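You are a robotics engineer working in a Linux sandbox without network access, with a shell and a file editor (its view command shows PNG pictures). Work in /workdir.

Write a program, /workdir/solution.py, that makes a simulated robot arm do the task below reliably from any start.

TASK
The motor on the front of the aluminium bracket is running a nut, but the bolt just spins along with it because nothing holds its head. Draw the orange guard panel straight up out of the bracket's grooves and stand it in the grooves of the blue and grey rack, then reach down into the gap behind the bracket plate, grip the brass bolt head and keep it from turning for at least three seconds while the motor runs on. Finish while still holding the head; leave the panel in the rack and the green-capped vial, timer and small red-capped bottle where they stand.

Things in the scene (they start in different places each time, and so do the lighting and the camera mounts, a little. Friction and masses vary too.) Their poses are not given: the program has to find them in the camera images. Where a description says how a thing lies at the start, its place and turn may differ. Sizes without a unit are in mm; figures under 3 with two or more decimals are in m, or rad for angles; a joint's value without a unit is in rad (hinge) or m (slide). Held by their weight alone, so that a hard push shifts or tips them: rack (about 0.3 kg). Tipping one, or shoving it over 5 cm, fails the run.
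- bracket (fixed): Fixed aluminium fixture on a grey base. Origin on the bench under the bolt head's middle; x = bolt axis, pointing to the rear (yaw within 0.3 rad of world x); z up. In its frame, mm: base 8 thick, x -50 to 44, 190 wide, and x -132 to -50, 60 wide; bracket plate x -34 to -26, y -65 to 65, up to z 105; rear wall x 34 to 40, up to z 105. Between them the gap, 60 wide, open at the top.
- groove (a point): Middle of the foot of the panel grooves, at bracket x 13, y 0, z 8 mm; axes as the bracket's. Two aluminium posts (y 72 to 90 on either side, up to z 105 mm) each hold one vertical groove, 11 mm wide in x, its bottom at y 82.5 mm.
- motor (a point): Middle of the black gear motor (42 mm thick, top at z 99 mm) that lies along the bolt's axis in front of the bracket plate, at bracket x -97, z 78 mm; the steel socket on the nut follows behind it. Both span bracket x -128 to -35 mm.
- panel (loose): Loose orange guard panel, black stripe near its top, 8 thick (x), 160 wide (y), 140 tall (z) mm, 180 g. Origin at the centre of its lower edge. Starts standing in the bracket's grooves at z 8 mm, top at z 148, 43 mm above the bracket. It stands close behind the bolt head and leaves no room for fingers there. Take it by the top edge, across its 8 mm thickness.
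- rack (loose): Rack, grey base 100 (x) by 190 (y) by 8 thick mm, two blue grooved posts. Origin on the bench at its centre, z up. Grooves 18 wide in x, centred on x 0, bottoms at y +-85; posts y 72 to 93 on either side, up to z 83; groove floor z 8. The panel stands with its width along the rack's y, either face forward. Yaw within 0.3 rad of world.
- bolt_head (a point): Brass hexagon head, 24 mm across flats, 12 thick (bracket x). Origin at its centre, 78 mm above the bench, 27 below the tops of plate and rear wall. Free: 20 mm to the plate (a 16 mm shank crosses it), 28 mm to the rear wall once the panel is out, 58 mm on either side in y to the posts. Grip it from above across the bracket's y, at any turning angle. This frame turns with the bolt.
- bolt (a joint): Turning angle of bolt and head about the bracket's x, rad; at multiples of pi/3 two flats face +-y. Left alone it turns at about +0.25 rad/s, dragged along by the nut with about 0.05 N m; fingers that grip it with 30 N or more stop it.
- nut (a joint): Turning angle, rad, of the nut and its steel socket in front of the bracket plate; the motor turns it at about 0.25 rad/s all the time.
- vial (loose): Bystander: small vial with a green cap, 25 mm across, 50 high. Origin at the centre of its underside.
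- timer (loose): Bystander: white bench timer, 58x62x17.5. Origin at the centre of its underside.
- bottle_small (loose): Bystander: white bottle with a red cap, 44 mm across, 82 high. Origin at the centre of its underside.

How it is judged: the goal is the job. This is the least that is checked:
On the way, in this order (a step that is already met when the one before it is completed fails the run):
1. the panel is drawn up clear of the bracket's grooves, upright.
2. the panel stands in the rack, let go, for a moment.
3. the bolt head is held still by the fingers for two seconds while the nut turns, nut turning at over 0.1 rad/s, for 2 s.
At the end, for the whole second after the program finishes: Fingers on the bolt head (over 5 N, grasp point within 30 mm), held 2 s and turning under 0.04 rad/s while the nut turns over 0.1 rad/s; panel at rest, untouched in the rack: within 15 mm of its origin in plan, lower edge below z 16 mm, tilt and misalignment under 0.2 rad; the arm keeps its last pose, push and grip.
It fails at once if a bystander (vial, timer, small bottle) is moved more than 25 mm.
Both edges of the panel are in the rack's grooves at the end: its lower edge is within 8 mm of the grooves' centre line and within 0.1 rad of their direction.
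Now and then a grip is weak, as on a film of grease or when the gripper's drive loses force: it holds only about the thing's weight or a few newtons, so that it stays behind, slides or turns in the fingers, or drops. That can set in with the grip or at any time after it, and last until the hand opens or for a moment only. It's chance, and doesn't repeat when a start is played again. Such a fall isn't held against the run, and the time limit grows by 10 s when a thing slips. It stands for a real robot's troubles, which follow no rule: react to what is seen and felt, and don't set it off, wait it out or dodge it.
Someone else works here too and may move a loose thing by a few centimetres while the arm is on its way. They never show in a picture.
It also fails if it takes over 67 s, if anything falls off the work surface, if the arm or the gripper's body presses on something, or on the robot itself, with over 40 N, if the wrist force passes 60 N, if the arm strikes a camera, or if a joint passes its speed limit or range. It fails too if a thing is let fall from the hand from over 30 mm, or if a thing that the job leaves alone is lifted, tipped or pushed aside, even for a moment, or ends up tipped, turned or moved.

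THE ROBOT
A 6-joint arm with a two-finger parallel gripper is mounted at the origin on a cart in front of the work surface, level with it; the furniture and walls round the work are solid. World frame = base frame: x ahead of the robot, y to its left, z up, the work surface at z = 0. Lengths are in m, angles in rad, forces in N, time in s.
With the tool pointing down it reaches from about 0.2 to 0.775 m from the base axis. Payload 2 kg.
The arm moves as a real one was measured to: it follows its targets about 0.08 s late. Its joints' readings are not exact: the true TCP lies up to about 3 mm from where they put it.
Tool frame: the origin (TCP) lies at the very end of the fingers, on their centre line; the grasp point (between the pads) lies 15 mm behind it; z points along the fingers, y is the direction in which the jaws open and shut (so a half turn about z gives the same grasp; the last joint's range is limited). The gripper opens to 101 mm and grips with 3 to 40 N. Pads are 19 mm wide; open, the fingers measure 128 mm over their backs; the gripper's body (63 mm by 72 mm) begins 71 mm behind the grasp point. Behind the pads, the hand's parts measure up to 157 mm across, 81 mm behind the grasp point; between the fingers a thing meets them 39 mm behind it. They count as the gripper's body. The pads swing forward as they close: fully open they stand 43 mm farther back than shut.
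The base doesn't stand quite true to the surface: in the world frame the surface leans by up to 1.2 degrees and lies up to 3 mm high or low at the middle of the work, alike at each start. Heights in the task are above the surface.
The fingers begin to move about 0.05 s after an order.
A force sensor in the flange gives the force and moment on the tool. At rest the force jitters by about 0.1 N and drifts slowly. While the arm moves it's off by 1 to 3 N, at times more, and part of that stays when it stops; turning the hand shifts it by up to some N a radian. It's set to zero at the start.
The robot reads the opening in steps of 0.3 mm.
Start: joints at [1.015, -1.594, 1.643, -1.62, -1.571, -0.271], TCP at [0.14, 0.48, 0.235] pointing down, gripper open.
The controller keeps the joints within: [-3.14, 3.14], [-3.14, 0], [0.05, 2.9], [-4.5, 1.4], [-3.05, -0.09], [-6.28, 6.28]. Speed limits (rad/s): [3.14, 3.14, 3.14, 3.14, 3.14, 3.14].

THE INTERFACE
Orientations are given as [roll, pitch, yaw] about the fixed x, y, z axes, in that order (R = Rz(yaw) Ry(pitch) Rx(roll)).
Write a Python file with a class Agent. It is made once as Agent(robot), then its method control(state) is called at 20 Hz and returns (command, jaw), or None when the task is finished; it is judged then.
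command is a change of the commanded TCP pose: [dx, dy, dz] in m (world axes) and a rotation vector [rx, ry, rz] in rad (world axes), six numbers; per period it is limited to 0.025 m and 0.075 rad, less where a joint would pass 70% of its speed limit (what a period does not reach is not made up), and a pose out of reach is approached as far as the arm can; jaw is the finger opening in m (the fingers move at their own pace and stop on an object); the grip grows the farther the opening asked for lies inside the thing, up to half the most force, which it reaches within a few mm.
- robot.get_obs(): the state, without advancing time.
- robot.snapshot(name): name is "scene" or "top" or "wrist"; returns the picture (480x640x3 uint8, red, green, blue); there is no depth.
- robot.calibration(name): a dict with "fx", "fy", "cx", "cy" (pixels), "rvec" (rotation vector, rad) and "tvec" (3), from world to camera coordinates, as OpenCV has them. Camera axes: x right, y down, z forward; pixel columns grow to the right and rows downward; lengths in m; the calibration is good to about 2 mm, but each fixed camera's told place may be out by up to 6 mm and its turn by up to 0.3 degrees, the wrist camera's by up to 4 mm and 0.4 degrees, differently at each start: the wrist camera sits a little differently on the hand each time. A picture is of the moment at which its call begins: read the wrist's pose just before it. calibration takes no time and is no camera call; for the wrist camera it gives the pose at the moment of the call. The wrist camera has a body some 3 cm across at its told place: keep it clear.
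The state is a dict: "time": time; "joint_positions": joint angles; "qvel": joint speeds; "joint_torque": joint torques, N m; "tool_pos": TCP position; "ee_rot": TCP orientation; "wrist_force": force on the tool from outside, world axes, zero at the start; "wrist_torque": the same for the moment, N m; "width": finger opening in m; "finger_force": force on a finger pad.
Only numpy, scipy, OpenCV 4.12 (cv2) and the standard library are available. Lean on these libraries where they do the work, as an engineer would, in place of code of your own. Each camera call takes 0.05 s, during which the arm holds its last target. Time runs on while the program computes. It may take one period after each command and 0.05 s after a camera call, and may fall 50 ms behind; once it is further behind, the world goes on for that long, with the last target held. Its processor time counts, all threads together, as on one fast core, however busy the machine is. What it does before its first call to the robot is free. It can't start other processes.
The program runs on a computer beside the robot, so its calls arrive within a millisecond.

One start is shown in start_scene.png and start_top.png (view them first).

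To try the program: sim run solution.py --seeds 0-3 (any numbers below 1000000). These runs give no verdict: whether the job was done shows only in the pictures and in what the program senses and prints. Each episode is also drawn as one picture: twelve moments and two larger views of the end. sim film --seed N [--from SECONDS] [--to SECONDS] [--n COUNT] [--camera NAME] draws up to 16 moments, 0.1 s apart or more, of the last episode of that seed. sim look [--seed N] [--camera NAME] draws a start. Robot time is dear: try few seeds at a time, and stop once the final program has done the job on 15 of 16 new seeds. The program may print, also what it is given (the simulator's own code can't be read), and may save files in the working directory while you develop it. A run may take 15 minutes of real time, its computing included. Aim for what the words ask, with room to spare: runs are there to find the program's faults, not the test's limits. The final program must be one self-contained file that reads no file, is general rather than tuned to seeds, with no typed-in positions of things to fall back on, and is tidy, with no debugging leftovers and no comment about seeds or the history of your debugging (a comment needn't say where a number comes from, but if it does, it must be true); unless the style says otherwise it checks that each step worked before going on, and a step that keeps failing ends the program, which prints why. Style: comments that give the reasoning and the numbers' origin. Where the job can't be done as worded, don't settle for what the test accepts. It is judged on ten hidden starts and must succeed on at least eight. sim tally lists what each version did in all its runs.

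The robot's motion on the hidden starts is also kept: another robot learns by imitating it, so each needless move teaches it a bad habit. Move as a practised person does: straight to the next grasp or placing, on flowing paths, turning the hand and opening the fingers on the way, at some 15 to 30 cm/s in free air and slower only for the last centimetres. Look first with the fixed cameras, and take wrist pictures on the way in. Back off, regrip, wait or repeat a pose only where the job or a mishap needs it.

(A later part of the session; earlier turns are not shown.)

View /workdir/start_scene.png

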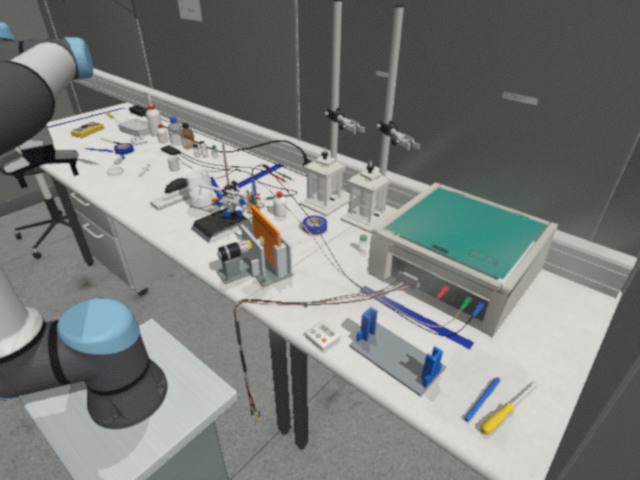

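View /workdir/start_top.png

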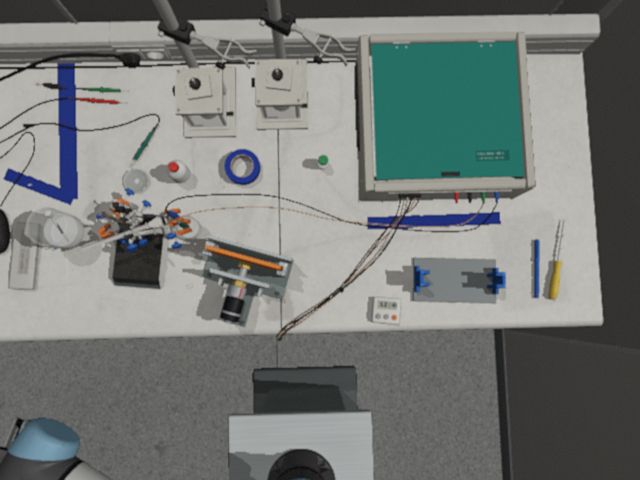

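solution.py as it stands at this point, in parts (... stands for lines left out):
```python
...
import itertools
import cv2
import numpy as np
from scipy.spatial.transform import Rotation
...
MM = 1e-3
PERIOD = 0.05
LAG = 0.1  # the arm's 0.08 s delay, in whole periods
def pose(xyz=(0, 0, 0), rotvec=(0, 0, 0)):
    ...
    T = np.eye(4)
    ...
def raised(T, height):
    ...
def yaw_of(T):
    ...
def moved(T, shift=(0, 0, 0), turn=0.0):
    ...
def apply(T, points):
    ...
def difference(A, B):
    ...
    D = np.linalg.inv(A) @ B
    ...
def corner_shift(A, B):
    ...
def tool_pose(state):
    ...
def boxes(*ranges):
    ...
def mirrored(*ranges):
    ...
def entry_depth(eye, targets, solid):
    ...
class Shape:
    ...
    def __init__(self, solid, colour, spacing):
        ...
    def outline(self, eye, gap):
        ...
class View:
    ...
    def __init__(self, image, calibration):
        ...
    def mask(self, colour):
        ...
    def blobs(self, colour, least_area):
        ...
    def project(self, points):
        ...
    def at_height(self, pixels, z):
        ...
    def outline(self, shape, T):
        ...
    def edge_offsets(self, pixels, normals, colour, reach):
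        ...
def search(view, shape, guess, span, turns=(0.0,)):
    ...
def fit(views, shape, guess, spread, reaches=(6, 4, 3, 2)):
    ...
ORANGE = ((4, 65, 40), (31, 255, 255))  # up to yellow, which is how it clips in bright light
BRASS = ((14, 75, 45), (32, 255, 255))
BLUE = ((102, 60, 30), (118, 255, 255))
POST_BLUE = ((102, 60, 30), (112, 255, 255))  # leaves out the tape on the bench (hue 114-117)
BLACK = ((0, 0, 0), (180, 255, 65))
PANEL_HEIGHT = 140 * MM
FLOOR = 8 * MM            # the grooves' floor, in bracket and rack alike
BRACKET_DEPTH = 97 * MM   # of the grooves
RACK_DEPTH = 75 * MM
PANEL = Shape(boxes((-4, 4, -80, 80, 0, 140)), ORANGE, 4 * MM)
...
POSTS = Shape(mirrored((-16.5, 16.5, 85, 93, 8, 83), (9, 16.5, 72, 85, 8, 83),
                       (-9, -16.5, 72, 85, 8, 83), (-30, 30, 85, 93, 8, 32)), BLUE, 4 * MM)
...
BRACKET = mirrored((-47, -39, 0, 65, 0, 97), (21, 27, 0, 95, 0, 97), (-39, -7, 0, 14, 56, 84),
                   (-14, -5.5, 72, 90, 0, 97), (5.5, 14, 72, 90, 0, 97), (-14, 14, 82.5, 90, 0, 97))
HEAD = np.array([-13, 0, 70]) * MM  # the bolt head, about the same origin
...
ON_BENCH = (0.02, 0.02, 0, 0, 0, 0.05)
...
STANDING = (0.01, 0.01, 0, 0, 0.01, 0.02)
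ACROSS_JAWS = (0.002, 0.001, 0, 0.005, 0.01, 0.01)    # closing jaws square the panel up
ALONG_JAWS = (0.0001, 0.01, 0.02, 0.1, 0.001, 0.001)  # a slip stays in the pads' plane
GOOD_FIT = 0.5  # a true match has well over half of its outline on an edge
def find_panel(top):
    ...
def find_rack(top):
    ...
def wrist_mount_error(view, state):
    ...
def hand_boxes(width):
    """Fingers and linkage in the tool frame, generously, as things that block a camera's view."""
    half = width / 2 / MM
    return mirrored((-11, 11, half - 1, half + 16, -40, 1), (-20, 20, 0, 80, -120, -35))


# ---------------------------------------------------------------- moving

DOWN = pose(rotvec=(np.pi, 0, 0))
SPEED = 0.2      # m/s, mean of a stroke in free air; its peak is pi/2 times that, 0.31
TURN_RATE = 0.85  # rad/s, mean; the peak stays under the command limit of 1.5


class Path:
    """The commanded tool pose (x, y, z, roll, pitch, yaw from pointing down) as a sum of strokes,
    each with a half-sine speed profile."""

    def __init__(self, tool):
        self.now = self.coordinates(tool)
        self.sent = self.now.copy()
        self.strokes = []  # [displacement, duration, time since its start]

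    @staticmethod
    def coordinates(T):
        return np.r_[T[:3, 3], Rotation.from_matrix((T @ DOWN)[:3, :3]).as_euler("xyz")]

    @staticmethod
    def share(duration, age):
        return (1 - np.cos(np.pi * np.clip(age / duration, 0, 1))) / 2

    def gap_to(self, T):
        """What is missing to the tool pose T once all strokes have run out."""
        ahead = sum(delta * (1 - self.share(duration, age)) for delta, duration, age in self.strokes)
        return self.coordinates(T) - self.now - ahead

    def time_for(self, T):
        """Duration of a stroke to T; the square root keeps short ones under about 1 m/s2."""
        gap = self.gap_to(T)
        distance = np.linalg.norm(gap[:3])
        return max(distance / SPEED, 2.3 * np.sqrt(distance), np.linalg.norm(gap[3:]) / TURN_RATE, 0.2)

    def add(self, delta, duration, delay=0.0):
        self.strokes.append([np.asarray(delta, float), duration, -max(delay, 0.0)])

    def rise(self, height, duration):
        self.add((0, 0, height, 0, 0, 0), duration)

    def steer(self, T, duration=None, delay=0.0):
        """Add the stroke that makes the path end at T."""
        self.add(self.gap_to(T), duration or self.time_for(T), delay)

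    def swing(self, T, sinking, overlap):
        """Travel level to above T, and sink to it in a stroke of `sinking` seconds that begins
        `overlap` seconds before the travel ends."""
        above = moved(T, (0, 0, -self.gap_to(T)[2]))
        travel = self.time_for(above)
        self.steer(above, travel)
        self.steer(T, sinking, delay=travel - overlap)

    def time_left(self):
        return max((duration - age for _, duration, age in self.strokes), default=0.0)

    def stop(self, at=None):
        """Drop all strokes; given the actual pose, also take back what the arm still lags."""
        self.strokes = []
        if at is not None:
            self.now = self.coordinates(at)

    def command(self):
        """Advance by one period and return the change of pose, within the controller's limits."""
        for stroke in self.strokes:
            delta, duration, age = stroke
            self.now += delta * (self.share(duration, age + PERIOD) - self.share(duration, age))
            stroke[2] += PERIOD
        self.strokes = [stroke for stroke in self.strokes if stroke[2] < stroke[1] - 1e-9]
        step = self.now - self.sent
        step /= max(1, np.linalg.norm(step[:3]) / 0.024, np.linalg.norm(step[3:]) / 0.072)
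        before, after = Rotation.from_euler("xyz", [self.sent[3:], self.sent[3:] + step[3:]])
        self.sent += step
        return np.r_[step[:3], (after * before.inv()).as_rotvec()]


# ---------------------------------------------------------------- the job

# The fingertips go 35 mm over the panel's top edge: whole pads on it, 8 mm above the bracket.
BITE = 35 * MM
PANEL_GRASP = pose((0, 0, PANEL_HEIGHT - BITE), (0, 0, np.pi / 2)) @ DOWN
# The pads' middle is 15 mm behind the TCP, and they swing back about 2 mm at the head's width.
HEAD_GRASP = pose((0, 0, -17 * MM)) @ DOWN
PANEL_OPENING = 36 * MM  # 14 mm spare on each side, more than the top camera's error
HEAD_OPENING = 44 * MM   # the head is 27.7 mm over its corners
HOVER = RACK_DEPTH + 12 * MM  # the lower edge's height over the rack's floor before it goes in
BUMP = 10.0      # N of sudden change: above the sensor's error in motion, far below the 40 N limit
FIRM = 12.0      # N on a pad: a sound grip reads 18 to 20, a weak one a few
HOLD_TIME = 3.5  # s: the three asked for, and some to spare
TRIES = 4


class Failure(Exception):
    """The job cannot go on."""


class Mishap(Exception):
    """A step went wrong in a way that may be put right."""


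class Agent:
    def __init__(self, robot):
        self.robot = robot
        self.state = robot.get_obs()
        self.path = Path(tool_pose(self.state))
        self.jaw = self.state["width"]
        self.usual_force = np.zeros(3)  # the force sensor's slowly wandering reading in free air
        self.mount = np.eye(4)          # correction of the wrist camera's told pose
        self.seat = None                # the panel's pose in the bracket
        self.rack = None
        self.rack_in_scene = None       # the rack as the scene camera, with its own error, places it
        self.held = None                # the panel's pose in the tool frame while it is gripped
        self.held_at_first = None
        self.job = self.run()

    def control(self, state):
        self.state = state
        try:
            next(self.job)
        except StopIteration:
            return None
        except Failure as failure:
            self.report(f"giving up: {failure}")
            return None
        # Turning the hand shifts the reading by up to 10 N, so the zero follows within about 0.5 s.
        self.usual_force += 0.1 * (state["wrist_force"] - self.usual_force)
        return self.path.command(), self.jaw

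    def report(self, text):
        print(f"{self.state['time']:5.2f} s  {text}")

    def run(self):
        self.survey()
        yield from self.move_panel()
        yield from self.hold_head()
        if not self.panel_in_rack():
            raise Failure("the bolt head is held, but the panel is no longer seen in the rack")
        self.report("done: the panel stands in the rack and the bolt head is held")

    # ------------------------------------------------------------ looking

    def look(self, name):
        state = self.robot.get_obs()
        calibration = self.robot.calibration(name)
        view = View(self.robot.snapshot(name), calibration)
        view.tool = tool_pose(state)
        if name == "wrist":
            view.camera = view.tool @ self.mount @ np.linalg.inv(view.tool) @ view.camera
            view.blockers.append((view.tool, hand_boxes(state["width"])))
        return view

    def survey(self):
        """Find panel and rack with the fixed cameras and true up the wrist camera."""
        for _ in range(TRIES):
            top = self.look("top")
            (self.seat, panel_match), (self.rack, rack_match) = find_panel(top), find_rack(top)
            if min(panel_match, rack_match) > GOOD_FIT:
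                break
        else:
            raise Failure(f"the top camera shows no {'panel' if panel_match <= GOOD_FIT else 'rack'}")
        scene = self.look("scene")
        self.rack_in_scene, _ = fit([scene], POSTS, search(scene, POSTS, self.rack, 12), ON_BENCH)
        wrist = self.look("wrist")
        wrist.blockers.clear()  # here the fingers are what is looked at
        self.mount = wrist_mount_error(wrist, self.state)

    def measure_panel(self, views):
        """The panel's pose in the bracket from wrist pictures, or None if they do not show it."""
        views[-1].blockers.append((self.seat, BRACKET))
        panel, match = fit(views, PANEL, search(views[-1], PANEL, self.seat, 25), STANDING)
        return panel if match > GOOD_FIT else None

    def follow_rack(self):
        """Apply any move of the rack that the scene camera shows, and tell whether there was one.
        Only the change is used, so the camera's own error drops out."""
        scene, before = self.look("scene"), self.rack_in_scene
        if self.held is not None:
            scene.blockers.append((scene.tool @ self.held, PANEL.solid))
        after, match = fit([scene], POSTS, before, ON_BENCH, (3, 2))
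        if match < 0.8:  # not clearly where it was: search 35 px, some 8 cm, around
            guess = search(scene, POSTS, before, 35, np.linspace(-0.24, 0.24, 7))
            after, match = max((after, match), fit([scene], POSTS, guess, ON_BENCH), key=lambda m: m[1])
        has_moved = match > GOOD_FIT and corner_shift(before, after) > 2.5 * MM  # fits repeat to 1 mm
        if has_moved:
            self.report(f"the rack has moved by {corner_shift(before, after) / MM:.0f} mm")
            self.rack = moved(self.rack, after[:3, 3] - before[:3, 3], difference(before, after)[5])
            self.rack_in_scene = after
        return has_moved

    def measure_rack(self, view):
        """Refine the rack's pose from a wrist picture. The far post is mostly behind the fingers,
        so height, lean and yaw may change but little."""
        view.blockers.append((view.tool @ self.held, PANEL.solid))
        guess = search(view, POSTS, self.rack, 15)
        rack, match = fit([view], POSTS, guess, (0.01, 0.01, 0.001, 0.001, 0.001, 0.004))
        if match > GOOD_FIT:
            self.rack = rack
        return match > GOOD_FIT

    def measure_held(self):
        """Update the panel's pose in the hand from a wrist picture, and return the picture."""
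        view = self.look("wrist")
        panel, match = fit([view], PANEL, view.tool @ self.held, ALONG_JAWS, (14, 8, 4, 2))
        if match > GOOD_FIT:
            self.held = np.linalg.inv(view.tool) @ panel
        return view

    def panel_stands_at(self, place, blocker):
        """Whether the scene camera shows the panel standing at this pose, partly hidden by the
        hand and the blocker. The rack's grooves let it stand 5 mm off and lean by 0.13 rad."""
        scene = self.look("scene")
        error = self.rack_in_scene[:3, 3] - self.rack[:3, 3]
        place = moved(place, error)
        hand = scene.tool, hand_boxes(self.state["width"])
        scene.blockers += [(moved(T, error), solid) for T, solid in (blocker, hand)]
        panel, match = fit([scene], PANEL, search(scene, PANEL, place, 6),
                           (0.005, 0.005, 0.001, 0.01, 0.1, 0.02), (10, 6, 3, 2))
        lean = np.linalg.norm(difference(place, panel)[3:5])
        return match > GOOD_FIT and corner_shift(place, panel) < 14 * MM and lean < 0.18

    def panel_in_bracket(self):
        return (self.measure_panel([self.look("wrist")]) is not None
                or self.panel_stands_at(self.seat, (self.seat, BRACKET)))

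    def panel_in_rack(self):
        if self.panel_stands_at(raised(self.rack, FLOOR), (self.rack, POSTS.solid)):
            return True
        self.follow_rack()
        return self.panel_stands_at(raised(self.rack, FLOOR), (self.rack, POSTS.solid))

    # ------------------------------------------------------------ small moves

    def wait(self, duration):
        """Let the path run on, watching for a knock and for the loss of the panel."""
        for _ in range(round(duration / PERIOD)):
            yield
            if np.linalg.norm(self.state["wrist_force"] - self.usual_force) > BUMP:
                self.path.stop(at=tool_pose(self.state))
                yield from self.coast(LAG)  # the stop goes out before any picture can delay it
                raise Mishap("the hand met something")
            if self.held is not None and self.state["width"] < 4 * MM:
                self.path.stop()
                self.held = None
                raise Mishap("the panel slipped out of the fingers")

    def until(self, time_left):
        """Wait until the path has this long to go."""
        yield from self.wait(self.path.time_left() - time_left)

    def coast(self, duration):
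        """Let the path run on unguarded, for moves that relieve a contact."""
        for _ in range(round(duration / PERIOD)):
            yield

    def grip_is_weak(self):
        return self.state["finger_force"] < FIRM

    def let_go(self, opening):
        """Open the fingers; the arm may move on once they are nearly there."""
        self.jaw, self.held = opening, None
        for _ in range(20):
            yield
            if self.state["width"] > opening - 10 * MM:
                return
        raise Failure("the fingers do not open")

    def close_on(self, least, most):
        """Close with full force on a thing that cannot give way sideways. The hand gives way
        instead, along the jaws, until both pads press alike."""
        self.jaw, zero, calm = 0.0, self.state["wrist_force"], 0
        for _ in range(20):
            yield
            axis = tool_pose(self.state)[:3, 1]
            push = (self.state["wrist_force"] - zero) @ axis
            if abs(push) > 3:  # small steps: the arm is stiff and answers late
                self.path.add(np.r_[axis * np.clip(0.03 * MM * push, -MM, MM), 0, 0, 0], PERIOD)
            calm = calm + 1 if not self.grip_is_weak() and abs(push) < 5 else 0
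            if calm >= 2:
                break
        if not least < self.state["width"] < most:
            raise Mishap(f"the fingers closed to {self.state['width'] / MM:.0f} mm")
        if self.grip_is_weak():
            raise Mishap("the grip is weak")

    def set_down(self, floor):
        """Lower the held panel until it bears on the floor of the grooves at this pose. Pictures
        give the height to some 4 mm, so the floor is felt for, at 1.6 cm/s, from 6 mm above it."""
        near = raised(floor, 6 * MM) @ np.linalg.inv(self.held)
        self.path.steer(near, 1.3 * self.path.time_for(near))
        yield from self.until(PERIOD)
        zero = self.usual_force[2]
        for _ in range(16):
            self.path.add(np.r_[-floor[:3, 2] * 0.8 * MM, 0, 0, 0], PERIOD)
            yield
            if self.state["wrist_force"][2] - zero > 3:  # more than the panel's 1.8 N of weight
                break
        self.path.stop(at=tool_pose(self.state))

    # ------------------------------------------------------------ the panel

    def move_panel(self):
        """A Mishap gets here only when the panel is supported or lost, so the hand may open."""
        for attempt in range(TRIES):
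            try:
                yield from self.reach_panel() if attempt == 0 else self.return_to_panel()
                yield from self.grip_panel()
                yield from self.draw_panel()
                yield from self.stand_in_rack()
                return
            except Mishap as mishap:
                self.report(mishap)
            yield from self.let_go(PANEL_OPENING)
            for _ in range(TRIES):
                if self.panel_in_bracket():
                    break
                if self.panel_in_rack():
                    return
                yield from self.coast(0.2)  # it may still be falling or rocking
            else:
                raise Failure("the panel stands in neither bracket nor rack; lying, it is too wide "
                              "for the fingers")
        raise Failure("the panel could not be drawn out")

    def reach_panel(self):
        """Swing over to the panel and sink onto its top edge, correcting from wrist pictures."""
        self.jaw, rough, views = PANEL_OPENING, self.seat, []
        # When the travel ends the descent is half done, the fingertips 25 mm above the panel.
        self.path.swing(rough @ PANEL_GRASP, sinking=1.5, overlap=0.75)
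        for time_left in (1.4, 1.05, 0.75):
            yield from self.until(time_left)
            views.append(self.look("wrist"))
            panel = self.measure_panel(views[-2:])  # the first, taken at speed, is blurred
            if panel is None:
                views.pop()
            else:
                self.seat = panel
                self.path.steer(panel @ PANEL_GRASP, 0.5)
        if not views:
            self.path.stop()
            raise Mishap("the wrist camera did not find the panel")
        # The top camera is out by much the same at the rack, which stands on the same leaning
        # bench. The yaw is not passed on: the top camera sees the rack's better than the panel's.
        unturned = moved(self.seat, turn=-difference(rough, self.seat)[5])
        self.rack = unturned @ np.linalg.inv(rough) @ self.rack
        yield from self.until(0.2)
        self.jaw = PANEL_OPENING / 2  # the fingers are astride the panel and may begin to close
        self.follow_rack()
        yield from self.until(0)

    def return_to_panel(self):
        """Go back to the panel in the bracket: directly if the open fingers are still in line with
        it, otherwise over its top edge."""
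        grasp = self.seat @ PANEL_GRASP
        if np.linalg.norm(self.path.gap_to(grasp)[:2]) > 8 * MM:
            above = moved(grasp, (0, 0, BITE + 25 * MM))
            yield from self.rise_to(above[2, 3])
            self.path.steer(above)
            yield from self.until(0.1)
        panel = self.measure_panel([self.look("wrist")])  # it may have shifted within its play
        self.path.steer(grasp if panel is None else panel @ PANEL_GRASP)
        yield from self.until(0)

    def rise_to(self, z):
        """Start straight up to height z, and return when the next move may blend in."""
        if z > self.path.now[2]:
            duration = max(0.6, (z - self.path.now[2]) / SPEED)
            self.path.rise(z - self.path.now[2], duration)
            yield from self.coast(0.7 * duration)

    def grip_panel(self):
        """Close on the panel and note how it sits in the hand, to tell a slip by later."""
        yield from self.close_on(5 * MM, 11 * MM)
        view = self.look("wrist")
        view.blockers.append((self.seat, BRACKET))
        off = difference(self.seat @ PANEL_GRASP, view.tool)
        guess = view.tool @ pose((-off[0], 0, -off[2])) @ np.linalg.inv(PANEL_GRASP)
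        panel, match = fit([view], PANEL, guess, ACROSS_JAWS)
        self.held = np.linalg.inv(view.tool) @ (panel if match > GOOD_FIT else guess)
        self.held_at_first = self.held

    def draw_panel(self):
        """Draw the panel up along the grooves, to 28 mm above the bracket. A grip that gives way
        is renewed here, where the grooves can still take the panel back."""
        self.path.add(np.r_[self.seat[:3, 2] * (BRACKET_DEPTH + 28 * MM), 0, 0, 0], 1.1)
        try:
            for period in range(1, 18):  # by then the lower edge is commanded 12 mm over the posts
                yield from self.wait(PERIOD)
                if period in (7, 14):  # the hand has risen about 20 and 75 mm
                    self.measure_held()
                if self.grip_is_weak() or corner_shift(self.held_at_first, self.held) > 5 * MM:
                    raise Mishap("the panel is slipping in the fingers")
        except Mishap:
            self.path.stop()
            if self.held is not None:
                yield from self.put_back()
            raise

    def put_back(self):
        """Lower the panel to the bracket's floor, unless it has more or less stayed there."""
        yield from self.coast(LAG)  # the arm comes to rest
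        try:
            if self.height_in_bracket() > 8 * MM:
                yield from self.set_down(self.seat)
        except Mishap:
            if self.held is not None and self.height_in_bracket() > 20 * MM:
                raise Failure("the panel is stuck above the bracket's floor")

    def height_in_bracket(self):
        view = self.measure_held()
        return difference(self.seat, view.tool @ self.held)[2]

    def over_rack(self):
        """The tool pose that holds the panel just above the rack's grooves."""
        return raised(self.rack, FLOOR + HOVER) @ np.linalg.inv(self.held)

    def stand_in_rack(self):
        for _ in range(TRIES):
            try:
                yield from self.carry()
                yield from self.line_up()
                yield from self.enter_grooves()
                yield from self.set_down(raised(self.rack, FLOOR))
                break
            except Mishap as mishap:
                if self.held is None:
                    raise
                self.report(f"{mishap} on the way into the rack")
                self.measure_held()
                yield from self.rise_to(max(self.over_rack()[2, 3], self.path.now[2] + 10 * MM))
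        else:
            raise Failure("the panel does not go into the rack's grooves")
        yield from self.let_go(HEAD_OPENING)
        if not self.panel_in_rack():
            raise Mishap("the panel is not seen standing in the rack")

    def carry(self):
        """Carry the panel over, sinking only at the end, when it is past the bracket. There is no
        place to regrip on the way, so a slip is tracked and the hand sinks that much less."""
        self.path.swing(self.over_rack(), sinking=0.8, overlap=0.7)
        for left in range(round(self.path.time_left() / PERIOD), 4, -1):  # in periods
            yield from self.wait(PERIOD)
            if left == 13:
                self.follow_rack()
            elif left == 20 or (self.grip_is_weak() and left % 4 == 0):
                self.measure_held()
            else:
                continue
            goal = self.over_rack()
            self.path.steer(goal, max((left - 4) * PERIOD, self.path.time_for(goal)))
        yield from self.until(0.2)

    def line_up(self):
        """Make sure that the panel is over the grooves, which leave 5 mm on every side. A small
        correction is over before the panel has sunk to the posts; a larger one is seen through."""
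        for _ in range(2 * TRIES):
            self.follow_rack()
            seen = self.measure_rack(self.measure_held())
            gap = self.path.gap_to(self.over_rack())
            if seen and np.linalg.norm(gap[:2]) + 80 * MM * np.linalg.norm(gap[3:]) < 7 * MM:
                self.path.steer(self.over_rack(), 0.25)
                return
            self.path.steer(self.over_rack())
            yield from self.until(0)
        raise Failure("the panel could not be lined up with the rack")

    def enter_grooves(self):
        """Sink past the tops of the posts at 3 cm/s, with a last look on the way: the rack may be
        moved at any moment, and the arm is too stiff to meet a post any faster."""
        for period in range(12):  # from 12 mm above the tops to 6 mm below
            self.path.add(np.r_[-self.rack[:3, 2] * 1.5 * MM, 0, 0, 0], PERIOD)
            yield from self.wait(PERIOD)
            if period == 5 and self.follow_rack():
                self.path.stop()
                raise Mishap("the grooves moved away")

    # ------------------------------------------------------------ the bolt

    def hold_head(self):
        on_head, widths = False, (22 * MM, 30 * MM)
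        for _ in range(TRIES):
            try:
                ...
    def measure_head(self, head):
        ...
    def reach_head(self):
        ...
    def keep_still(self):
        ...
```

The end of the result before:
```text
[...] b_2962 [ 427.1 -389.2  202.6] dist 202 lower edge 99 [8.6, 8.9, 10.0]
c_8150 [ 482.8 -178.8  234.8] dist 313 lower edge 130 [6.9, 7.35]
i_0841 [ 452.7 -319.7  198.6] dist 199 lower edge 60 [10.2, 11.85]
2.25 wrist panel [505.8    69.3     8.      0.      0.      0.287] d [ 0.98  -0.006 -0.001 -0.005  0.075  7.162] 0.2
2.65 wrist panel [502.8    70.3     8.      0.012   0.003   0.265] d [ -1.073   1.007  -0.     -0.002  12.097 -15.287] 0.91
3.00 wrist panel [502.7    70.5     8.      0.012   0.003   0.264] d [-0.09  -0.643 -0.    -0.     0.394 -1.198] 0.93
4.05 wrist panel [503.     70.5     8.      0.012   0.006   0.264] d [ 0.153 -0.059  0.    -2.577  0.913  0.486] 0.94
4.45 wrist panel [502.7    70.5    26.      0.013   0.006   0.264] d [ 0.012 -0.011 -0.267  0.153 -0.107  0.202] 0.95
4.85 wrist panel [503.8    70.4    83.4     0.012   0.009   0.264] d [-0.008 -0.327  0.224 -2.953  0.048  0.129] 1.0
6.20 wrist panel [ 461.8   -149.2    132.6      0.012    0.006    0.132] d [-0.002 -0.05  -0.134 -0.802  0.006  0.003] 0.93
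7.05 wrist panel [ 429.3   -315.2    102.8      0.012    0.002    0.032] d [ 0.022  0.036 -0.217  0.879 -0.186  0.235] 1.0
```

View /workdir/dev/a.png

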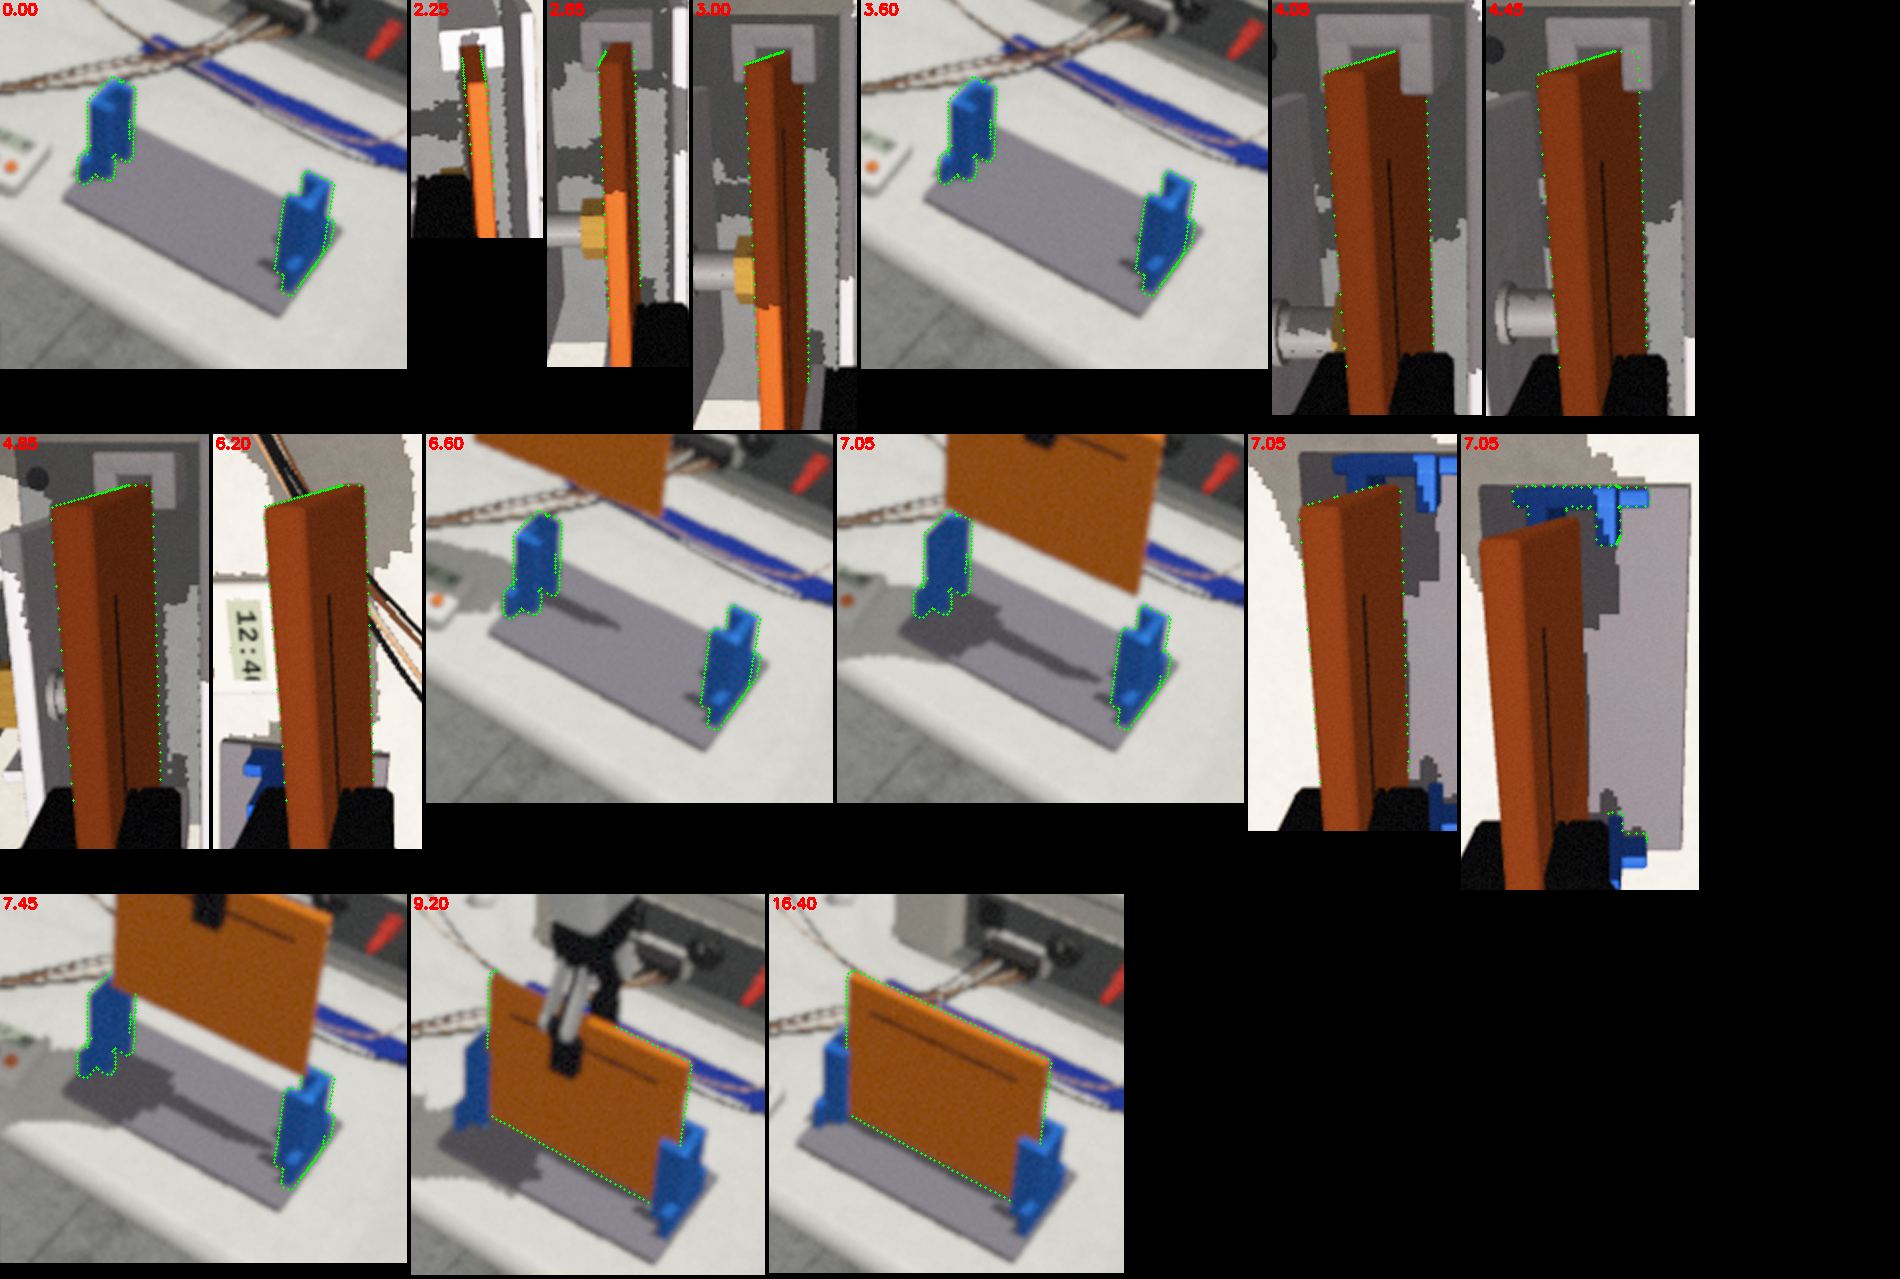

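```bash
cd /workdir; cat > ed.py <<'E'
s=open('solution.py').read()
def rep(a,b):
    global s
    assert s.count(a)==1,a
    s=s.replace(a,b)
def block(a,b,new):
    global s
    i=s.index(a);j=s.index(b,i);s=s[:i]+new+s[j:]
block('    def follow_rack','    def measure_rack','''    def in_scene(self, T):
        """A pose as the scene camera would place it, going by that camera's error at the rack."""
        return moved(T, self.rack_in_scene[:3, 3] - self.rack[:3, 3])

    def follow_rack(self, panel=None):
        """Apply any move of the rack that the scene camera shows, and return its size (inf if the
        rack is not seen). Only the change is used, so the camera's own error drops out. The panel,
        in the hand or at the given pose, may hide part of a post."""
        scene, before = self.look("scene"), self.rack_in_scene
        if self.held is not None:
            panel = scene.tool @ self.held
        if panel is not None:
            scene.blockers.append((self.in_scene(panel), PANEL.solid))
        after, match = fit([scene], POSTS, before, ON_BENCH, (3, 2))
        if match < 0.8:  # not clearly where it was: search 35 px, some 8 cm, around
            guess = search(scene, POSTS, before, 35, np.linspace(-0.24, 0.24, 7))
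            after, match = max((after, match), fit([scene], POSTS, guess, ON_BENCH), key=lambda m: m[1])
        if match < GOOD_FIT:
            return np.inf
        shift = corner_shift(before, after)
        if shift > 3 * MM:  # fits of a rack that stays put scatter by less
            self.report(f"the rack has moved by {shift / MM:.0f} mm")
            self.rack = moved(self.rack, after[:3, 3] - before[:3, 3], difference(before, after)[5])
            self.rack_in_scene = after
        return shift

    def watch_rack(self):
        """Stop if the grooves are no longer under the panel. A panel that goes down beside the
        posts meets nothing, so only a picture can tell."""
        if self.follow_rack() > 5 * MM:
            self.path.stop()
            raise Mishap("the grooves are no longer under the panel")

''')
rep('''        error = self.rack_in_scene[:3, 3] - self.rack[:3, 3]
        place = moved(place, error)
        hand = scene.tool, hand_boxes(self.state["width"])
        scene.blockers += [(moved(T, error), solid) for T, solid in (blocker, hand)]
''','''        place, hand = self.in_scene(place), (scene.tool, hand_boxes(self.state["width"]))
        scene.blockers += [(self.in_scene(T), solid) for T, solid in (blocker, hand)]
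''')
block('    def panel_in_rack','    # ------------------------------------------------------------ small','''    def panel_in_rack(self):
        self.follow_rack(panel=raised(self.rack, FLOOR))
        return self.panel_stands_at(raised(self.rack, FLOOR), (self.rack, POSTS.solid))

''')
block('    def set_down','    # ------------------------------------------------------------ the panel','''    def set_down(self, floor, watch=lambda: None):
        """Lower the held panel until it bears on the floor of the grooves at this pose, calling
        watch halfway down and once there. Pictures give the height to some 5 mm, so the floor is
        felt for, at 1.6 cm/s, from 7 mm above it."""
        near = raised(floor, 7 * MM) @ np.linalg.inv(self.held)
        duration = 1.3 * self.path.time_for(near)
        self.path.steer(near, duration)
        yield from self.until(duration / 2)
        watch()
        yield from self.until(PERIOD)
        zero = self.usual_force[2]
        for _ in range(16):
            self.path.add(np.r_[-floor[:3, 2] * 0.8 * MM, 0, 0, 0], PERIOD)
            yield
            if self.state["wrist_force"][2] - zero > 3:  # more than the panel's 1.8 N of weight
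                break
        self.path.stop(at=tool_pose(self.state))
        yield
        watch()

''')
block('    def rise_to','    def grip_panel','')
rep('''    def grip_is_weak(self):''','''    def rise_to(self, z, blend=0.3):
        """Go straight up to height z, leaving this share of the time to the next move as well."""
        if z > self.path.now[2]:
            duration = self.path.time_for(moved(tool_pose(self.state), (0, 0, z - self.path.now[2])))
            self.path.rise(z - self.path.now[2], duration)
            yield from self.coast((1 - blend) * duration)

    def grip_is_weak(self):''')
rep('''            duration = self.path.time_for(moved(tool_pose(self.state), (0, 0, z - self.path.now[2])))
            self.path.rise(z - self.path.now[2], duration)
''','''            duration = stroke_time(z - self.path.now[2])
            self.path.add((0, 0, z - self.path.now[2], 0, 0, 0), duration)
''')
rep('''    def rise(self, height, duration):
        self.add((0, 0, height, 0, 0, 0), duration)

''','')
block('    def time_for','    def add(','''    def time_for(self, T):
        gap = self.gap_to(T)
        return stroke_time(np.linalg.norm(gap[:3]), np.linalg.norm(gap[3:]))

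''')
rep('''class Path:''','''def stroke_time(distance, angle=0.0):
    """Duration of a stroke; the square root keeps short ones under about 1 m/s2."""
    return max(distance / SPEED, 2.3 * np.sqrt(distance), angle / TURN_RATE, 0.2)


class Path:''')
block('    def stand_in_rack','        else:\n            raise Failure("the panel does not go','''    def stand_in_rack(self):
        for _ in range(TRIES):
            try:
                if np.linalg.norm(self.path.gap_to(self.over_rack())[:2]) > 0.06:
                    yield from self.carry()
                yield from self.line_up()
                yield from self.enter_grooves()
                yield from self.set_down(raised(self.rack, FLOOR), self.watch_rack)
                break
            except Mishap as mishap:
                if self.held is None:
                    raise
                self.report(f"{mishap}; lifting it to line up again")
                self.measure_held()
                yield from self.rise_to(max(self.over_rack()[2, 3], self.path.now[2] + 5 * MM), blend=0)
''')
block('    def enter_grooves','    # ------------------------------------------------------------ the bolt','''    def enter_grooves(self):
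        """Sink past the tops of the posts at 3 cm/s, looking just above and just below them: the
        rack may be moved at any moment, and the arm is too stiff to meet a post any faster."""
        for period in range(1, 12):  # from 12 mm above the tops to some 5 mm below
            self.path.add(np.r_[-self.rack[:3, 2] * 1.5 * MM, 0, 0, 0], PERIOD)
            yield from self.wait(PERIOD)
            if period in (6, 11):
                self.watch_rack()

''')
open('solution.py','w').write(s)
E
python3 ed.py; cat > t7.py <<'E'
import solution as S
from solution import *
import pickle,glob,copy
np.set_printoptions(precision=1,suppress=True,linewidth=220)
_f=S.fit;Q=[]
def ff(*a):
    r=_f(*a);Q.append(round(float(r[1]),2));return r
S.fit=ff
for f in sorted(glob.glob('dev/r_[bcde]_*.pkl')):
    E=pickle.load(open(f,'rb'));V=[]
    for d in E['views']: v=View.__new__(View);v.__dict__=d;V.append(v)
    sp=[x for x in E['fits'] if x[2]=='panel' and V[x[1][-1]].name=='scene'][-2:]
    rs=[x for x in E['fits'] if x[2]=='posts' and V[x[1][-1]].name=='scene'][-1][4]
    o=[]
    for x in sp:
        v=V[x[1][-1]];a=Agent.__new__(Agent);a.held=None;a.rack=E['rack'];a.rack_in_scene=rs;a.state={'time':0,'width':.04};a.report=lambda t:None
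        def look(n): w=copy.copy(v);w.blockers=[];return w
        a.look=look;Q.clear();sh=a.follow_rack(raised(a.rack,FLOOR));o.append((round(sh*1e3,1),list(Q),bool(a.panel_in_rack())))
    print(f,o)
E=pickle.load(open('dev/r_e_8372.pkl','rb'));x=[x for x in E['fits'] if x[5]<.3 and x[2]=='panel'][0]
v=View.__new__(View);v.__dict__=E['views'][x[1][0]];p,n,J=v.outline(PANEL,x[4]);print(len(p),v.edge_offsets(p,n,ORANGE,6))
cv2.imwrite('dev/a.png',cv2.resize(np.hstack([v.image[60:330,280:460],cv2.cvtColor(v.mask(ORANGE)[60:330,280:460],cv2.COLOR_GRAY2RGB)]),None,fx=3,fy=3)[...,::-1])
E
python3 t7.py
```

```text
dev/r_b_1063.pkl [(np.float64(1.1), [0.95], True), (np.float64(1.2), [0.95], True)]
dev/r_b_2962.pkl [(np.float64(1.1), [0.95], True), (np.float64(1.1), [0.95], True)]
dev/r_b_3272.pkl [(np.float64(1.7), [0.95], True), (np.float64(1.8), [0.96], True)]
dev/r_b_7624.pkl [(np.float64(3.2), [0.79, 0.81], True), (np.float64(2.9), [0.82], True)]
dev/r_b_8150.pkl [(np.float64(0.6), [0.96], True), (np.float64(1.2), [0.94], True)]
dev/r_b_8493.pkl [(np.float64(1.4), [0.93], True), (np.float64(1.8), [0.95], True)]
dev/r_c_2962.pkl [(np.float64(0.9), [0.95], True), (np.float64(0.9), [0.95], True)]
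dev/r_c_8150.pkl [(np.float64(0.4), [0.96], True), (np.float64(1.0), [0.96], True)]
dev/r_d_0238.pkl [(np.float64(1.7), [0.95], True), (np.float64(1.9), [0.95], True)]
dev/r_d_0275.pkl [(np.float64(0.5), [0.95], True), (np.float64(0.4), [0.95], True)]
dev/r_d_2047.pkl [(np.float64(0.6), [0.96], True), (np.float64(0.5), [0.94], True)]
dev/r_d_2676.pkl [(np.float64(0.3), [0.96], True), (np.float64(0.3), [0.95], True)]
dev/r_d_3848.pkl [(np.float64(0.7), [0.87], True), (np.float64(0.8), [0.86], True)]
dev/r_d_5928.pkl [(np.float64(0.3), [0.95], True), (np.float64(0.4), [0.95], True)]
dev/r_d_6790.pkl [(np.float64(1.0), [0.93], True), (np.float64(1.7), [0.96], True)]
dev/r_d_7897.pkl [(np.float64(1.2), [0.94], True), (np.float64(1.4), [0.95], True)]
dev/r_e_1771.pkl [(np.float64(0.7), [0.97], True), (np.float64(0.9), [0.97], True)]
dev/r_e_3591.pkl [(np.float64(1.2), [0.93], True), (np.float64(1.5), [0.94], True)]
dev/r_e_3817.pkl [(np.float64(1.0), [0.91], True), (np.float64(0.9), [0.91], True)]
dev/r_e_4063.pkl [(np.float64(20.5), [0.84], False), (np.float64(20.5), [0.82], False)]
dev/r_e_4401.pkl [(np.float64(0.6), [0.92], True), (np.float64(1.0), [0.93], True)]
dev/r_e_7670.pkl [(np.float64(23.4), [0.35, 0.98], False), (np.float64(23.3), [0.33, 0.97], False)]
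dev/r_e_8372.pkl [(np.float64(0.8), [0.96], True), (np.float64(0.9), [0.96], True)]
dev/r_e_8778.pkl [(np.float64(0.9), [0.95], True), (np.float64(1.1), [0.96], True)]
42 [ 3.3  1.6  1.7 -0.1  0.1  1.7  2.3 -0.4 -0.2 -0.1 -0.   0.   0.1  0.2  0.4  0.6  0.6  0.8  1.3  1.4  1.4  1.5  1.9  2.2  2.1  1.9  2.1  2.4  2.4  1.4  1.4  1.4  1.4  1.2  1.1  1.2  0.7  0.7  0.9  0.9  0.9  0.9]
```

```bash
cd /workdir; sed -i 's/fit(\[scene\], POSTS, before, ON_BENCH, (3, 2))/fit([scene], POSTS, before, ON_BENCH)/' solution.py; python3 - <<'E'
from solution import *
import pickle
np.set_printoptions(precision=1,suppress=True,linewidth=220)
E=pickle.load(open('dev/r_e_8372.pkl','rb'));x=[x for x in E['fits'] if x[5]<.3 and x[2]=='panel'][0]
v=View.__new__(View);v.__dict__=E['views'][x[1][0]];T=x[3]
print(v.blockers[1][0][:3,3],T[:3,3])
for r in(6,4,3,2):
    p,n,J=v.outline(PANEL,T);print(len(p),v.edge_offsets(p,n,ORANGE,r));T,q=fit([v],PANEL,T,STANDING,(r,));print(q,difference(x[3],T)*1e3)
E
```

View /workdir/dev/a.png

```text
[0.5 0.1 0. ] [0.5 0.1 0. ]
42 [2.3 2.1 2.3 0.2 0.6 1.  1.2 0.5 0.6 0.8 0.8 0.8 0.9 0.9 1.1 1.1 1.2 1.4 0.9 0.9 0.9 1.  1.3 1.5 1.  0.8 1.4 1.3 0.3 2.1 1.6 2.1 1.9 1.8 1.7 1.7 1.3 1.2 1.4 1.5 1.5 1.5]
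0.8809523809523809 [ 1.1 18.3  0.  -0.  -0.3 17.4]
99 [ nan  nan  3.2  1.   2.1  0.4  1.8  1.3 -0.3  0.8  1.   1.   0.4  0.3 -0.4 -0.2 -0.   0.1  0.3  0.4  0.7  0.8  1.   1.2  1.4  1.1  1.   1.  -1.6  nan  nan  nan  nan  nan  nan  nan  nan  nan  nan  nan  nan  nan  nan
  nan  nan  nan  nan  nan  nan  nan  nan  nan  nan  nan  nan  nan  nan  nan  nan  nan  nan  nan  nan  nan  nan  nan  nan  nan  nan  nan  nan  nan  nan  nan  nan  nan  nan  nan  nan  nan  nan  nan  nan  nan  nan  nan
  nan  nan  nan  nan  nan  nan  nan  nan  nan  nan  nan  nan  nan]
0.23232323232323232 [ 1.1 18.3 -0.   0.  -0.3 17. ]
99 [ nan  nan  1.7  1.2  2.2  0.5  1.7  1.3 -0.3  1.   1.   0.9  0.3  0.2 -0.3 -0.1  0.1  0.2  0.4  0.5  0.8  0.8  1.1  1.2  1.5  1.1  1.   1.1 -1.5  nan  nan  nan  nan  nan  nan  nan  nan  nan  nan  nan  nan  nan  nan
  nan  nan  nan  nan  nan  nan  nan  nan  nan  nan  nan  nan  nan  nan  nan  nan  nan  nan  nan  nan  nan  nan  nan  nan  nan  nan  nan  nan  nan  nan  nan  nan  nan  nan  nan  nan  nan  nan  nan  nan  nan  nan  nan
  nan  nan  nan  nan  nan  nan  nan  nan  nan  nan  nan  nan  nan]
0.2222222222222222 [ 1.  18.3 -0.   0.  -0.4 17. ]
99 [ nan  nan  1.7  1.3  2.4  0.5  1.6  1.2 -0.2  1.2  1.   0.9  0.2  0.2 -0.3 -0.1  0.1  0.2  0.4  0.6  0.8  0.8  1.1  1.3  1.5  1.2  1.1  1.1 -1.5  nan  nan  nan  nan  nan  nan  nan  nan  nan  nan  nan  nan  nan  nan
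  nan  nan  nan  nan  nan  nan  nan  nan  nan  nan  nan  nan  nan  nan  nan  nan  nan  nan  nan  nan  nan  nan  nan  nan  nan  nan  nan  nan  nan  nan  nan  nan  nan  nan  nan  nan  nan  nan  nan  nan  nan  nan  nan
  nan  nan  nan  nan  nan  nan  nan  nan  nan  nan  nan  nan  nan]
0.2222222222222222 [ 1.  18.3 -0.   0.  -0.4 17.1]
```

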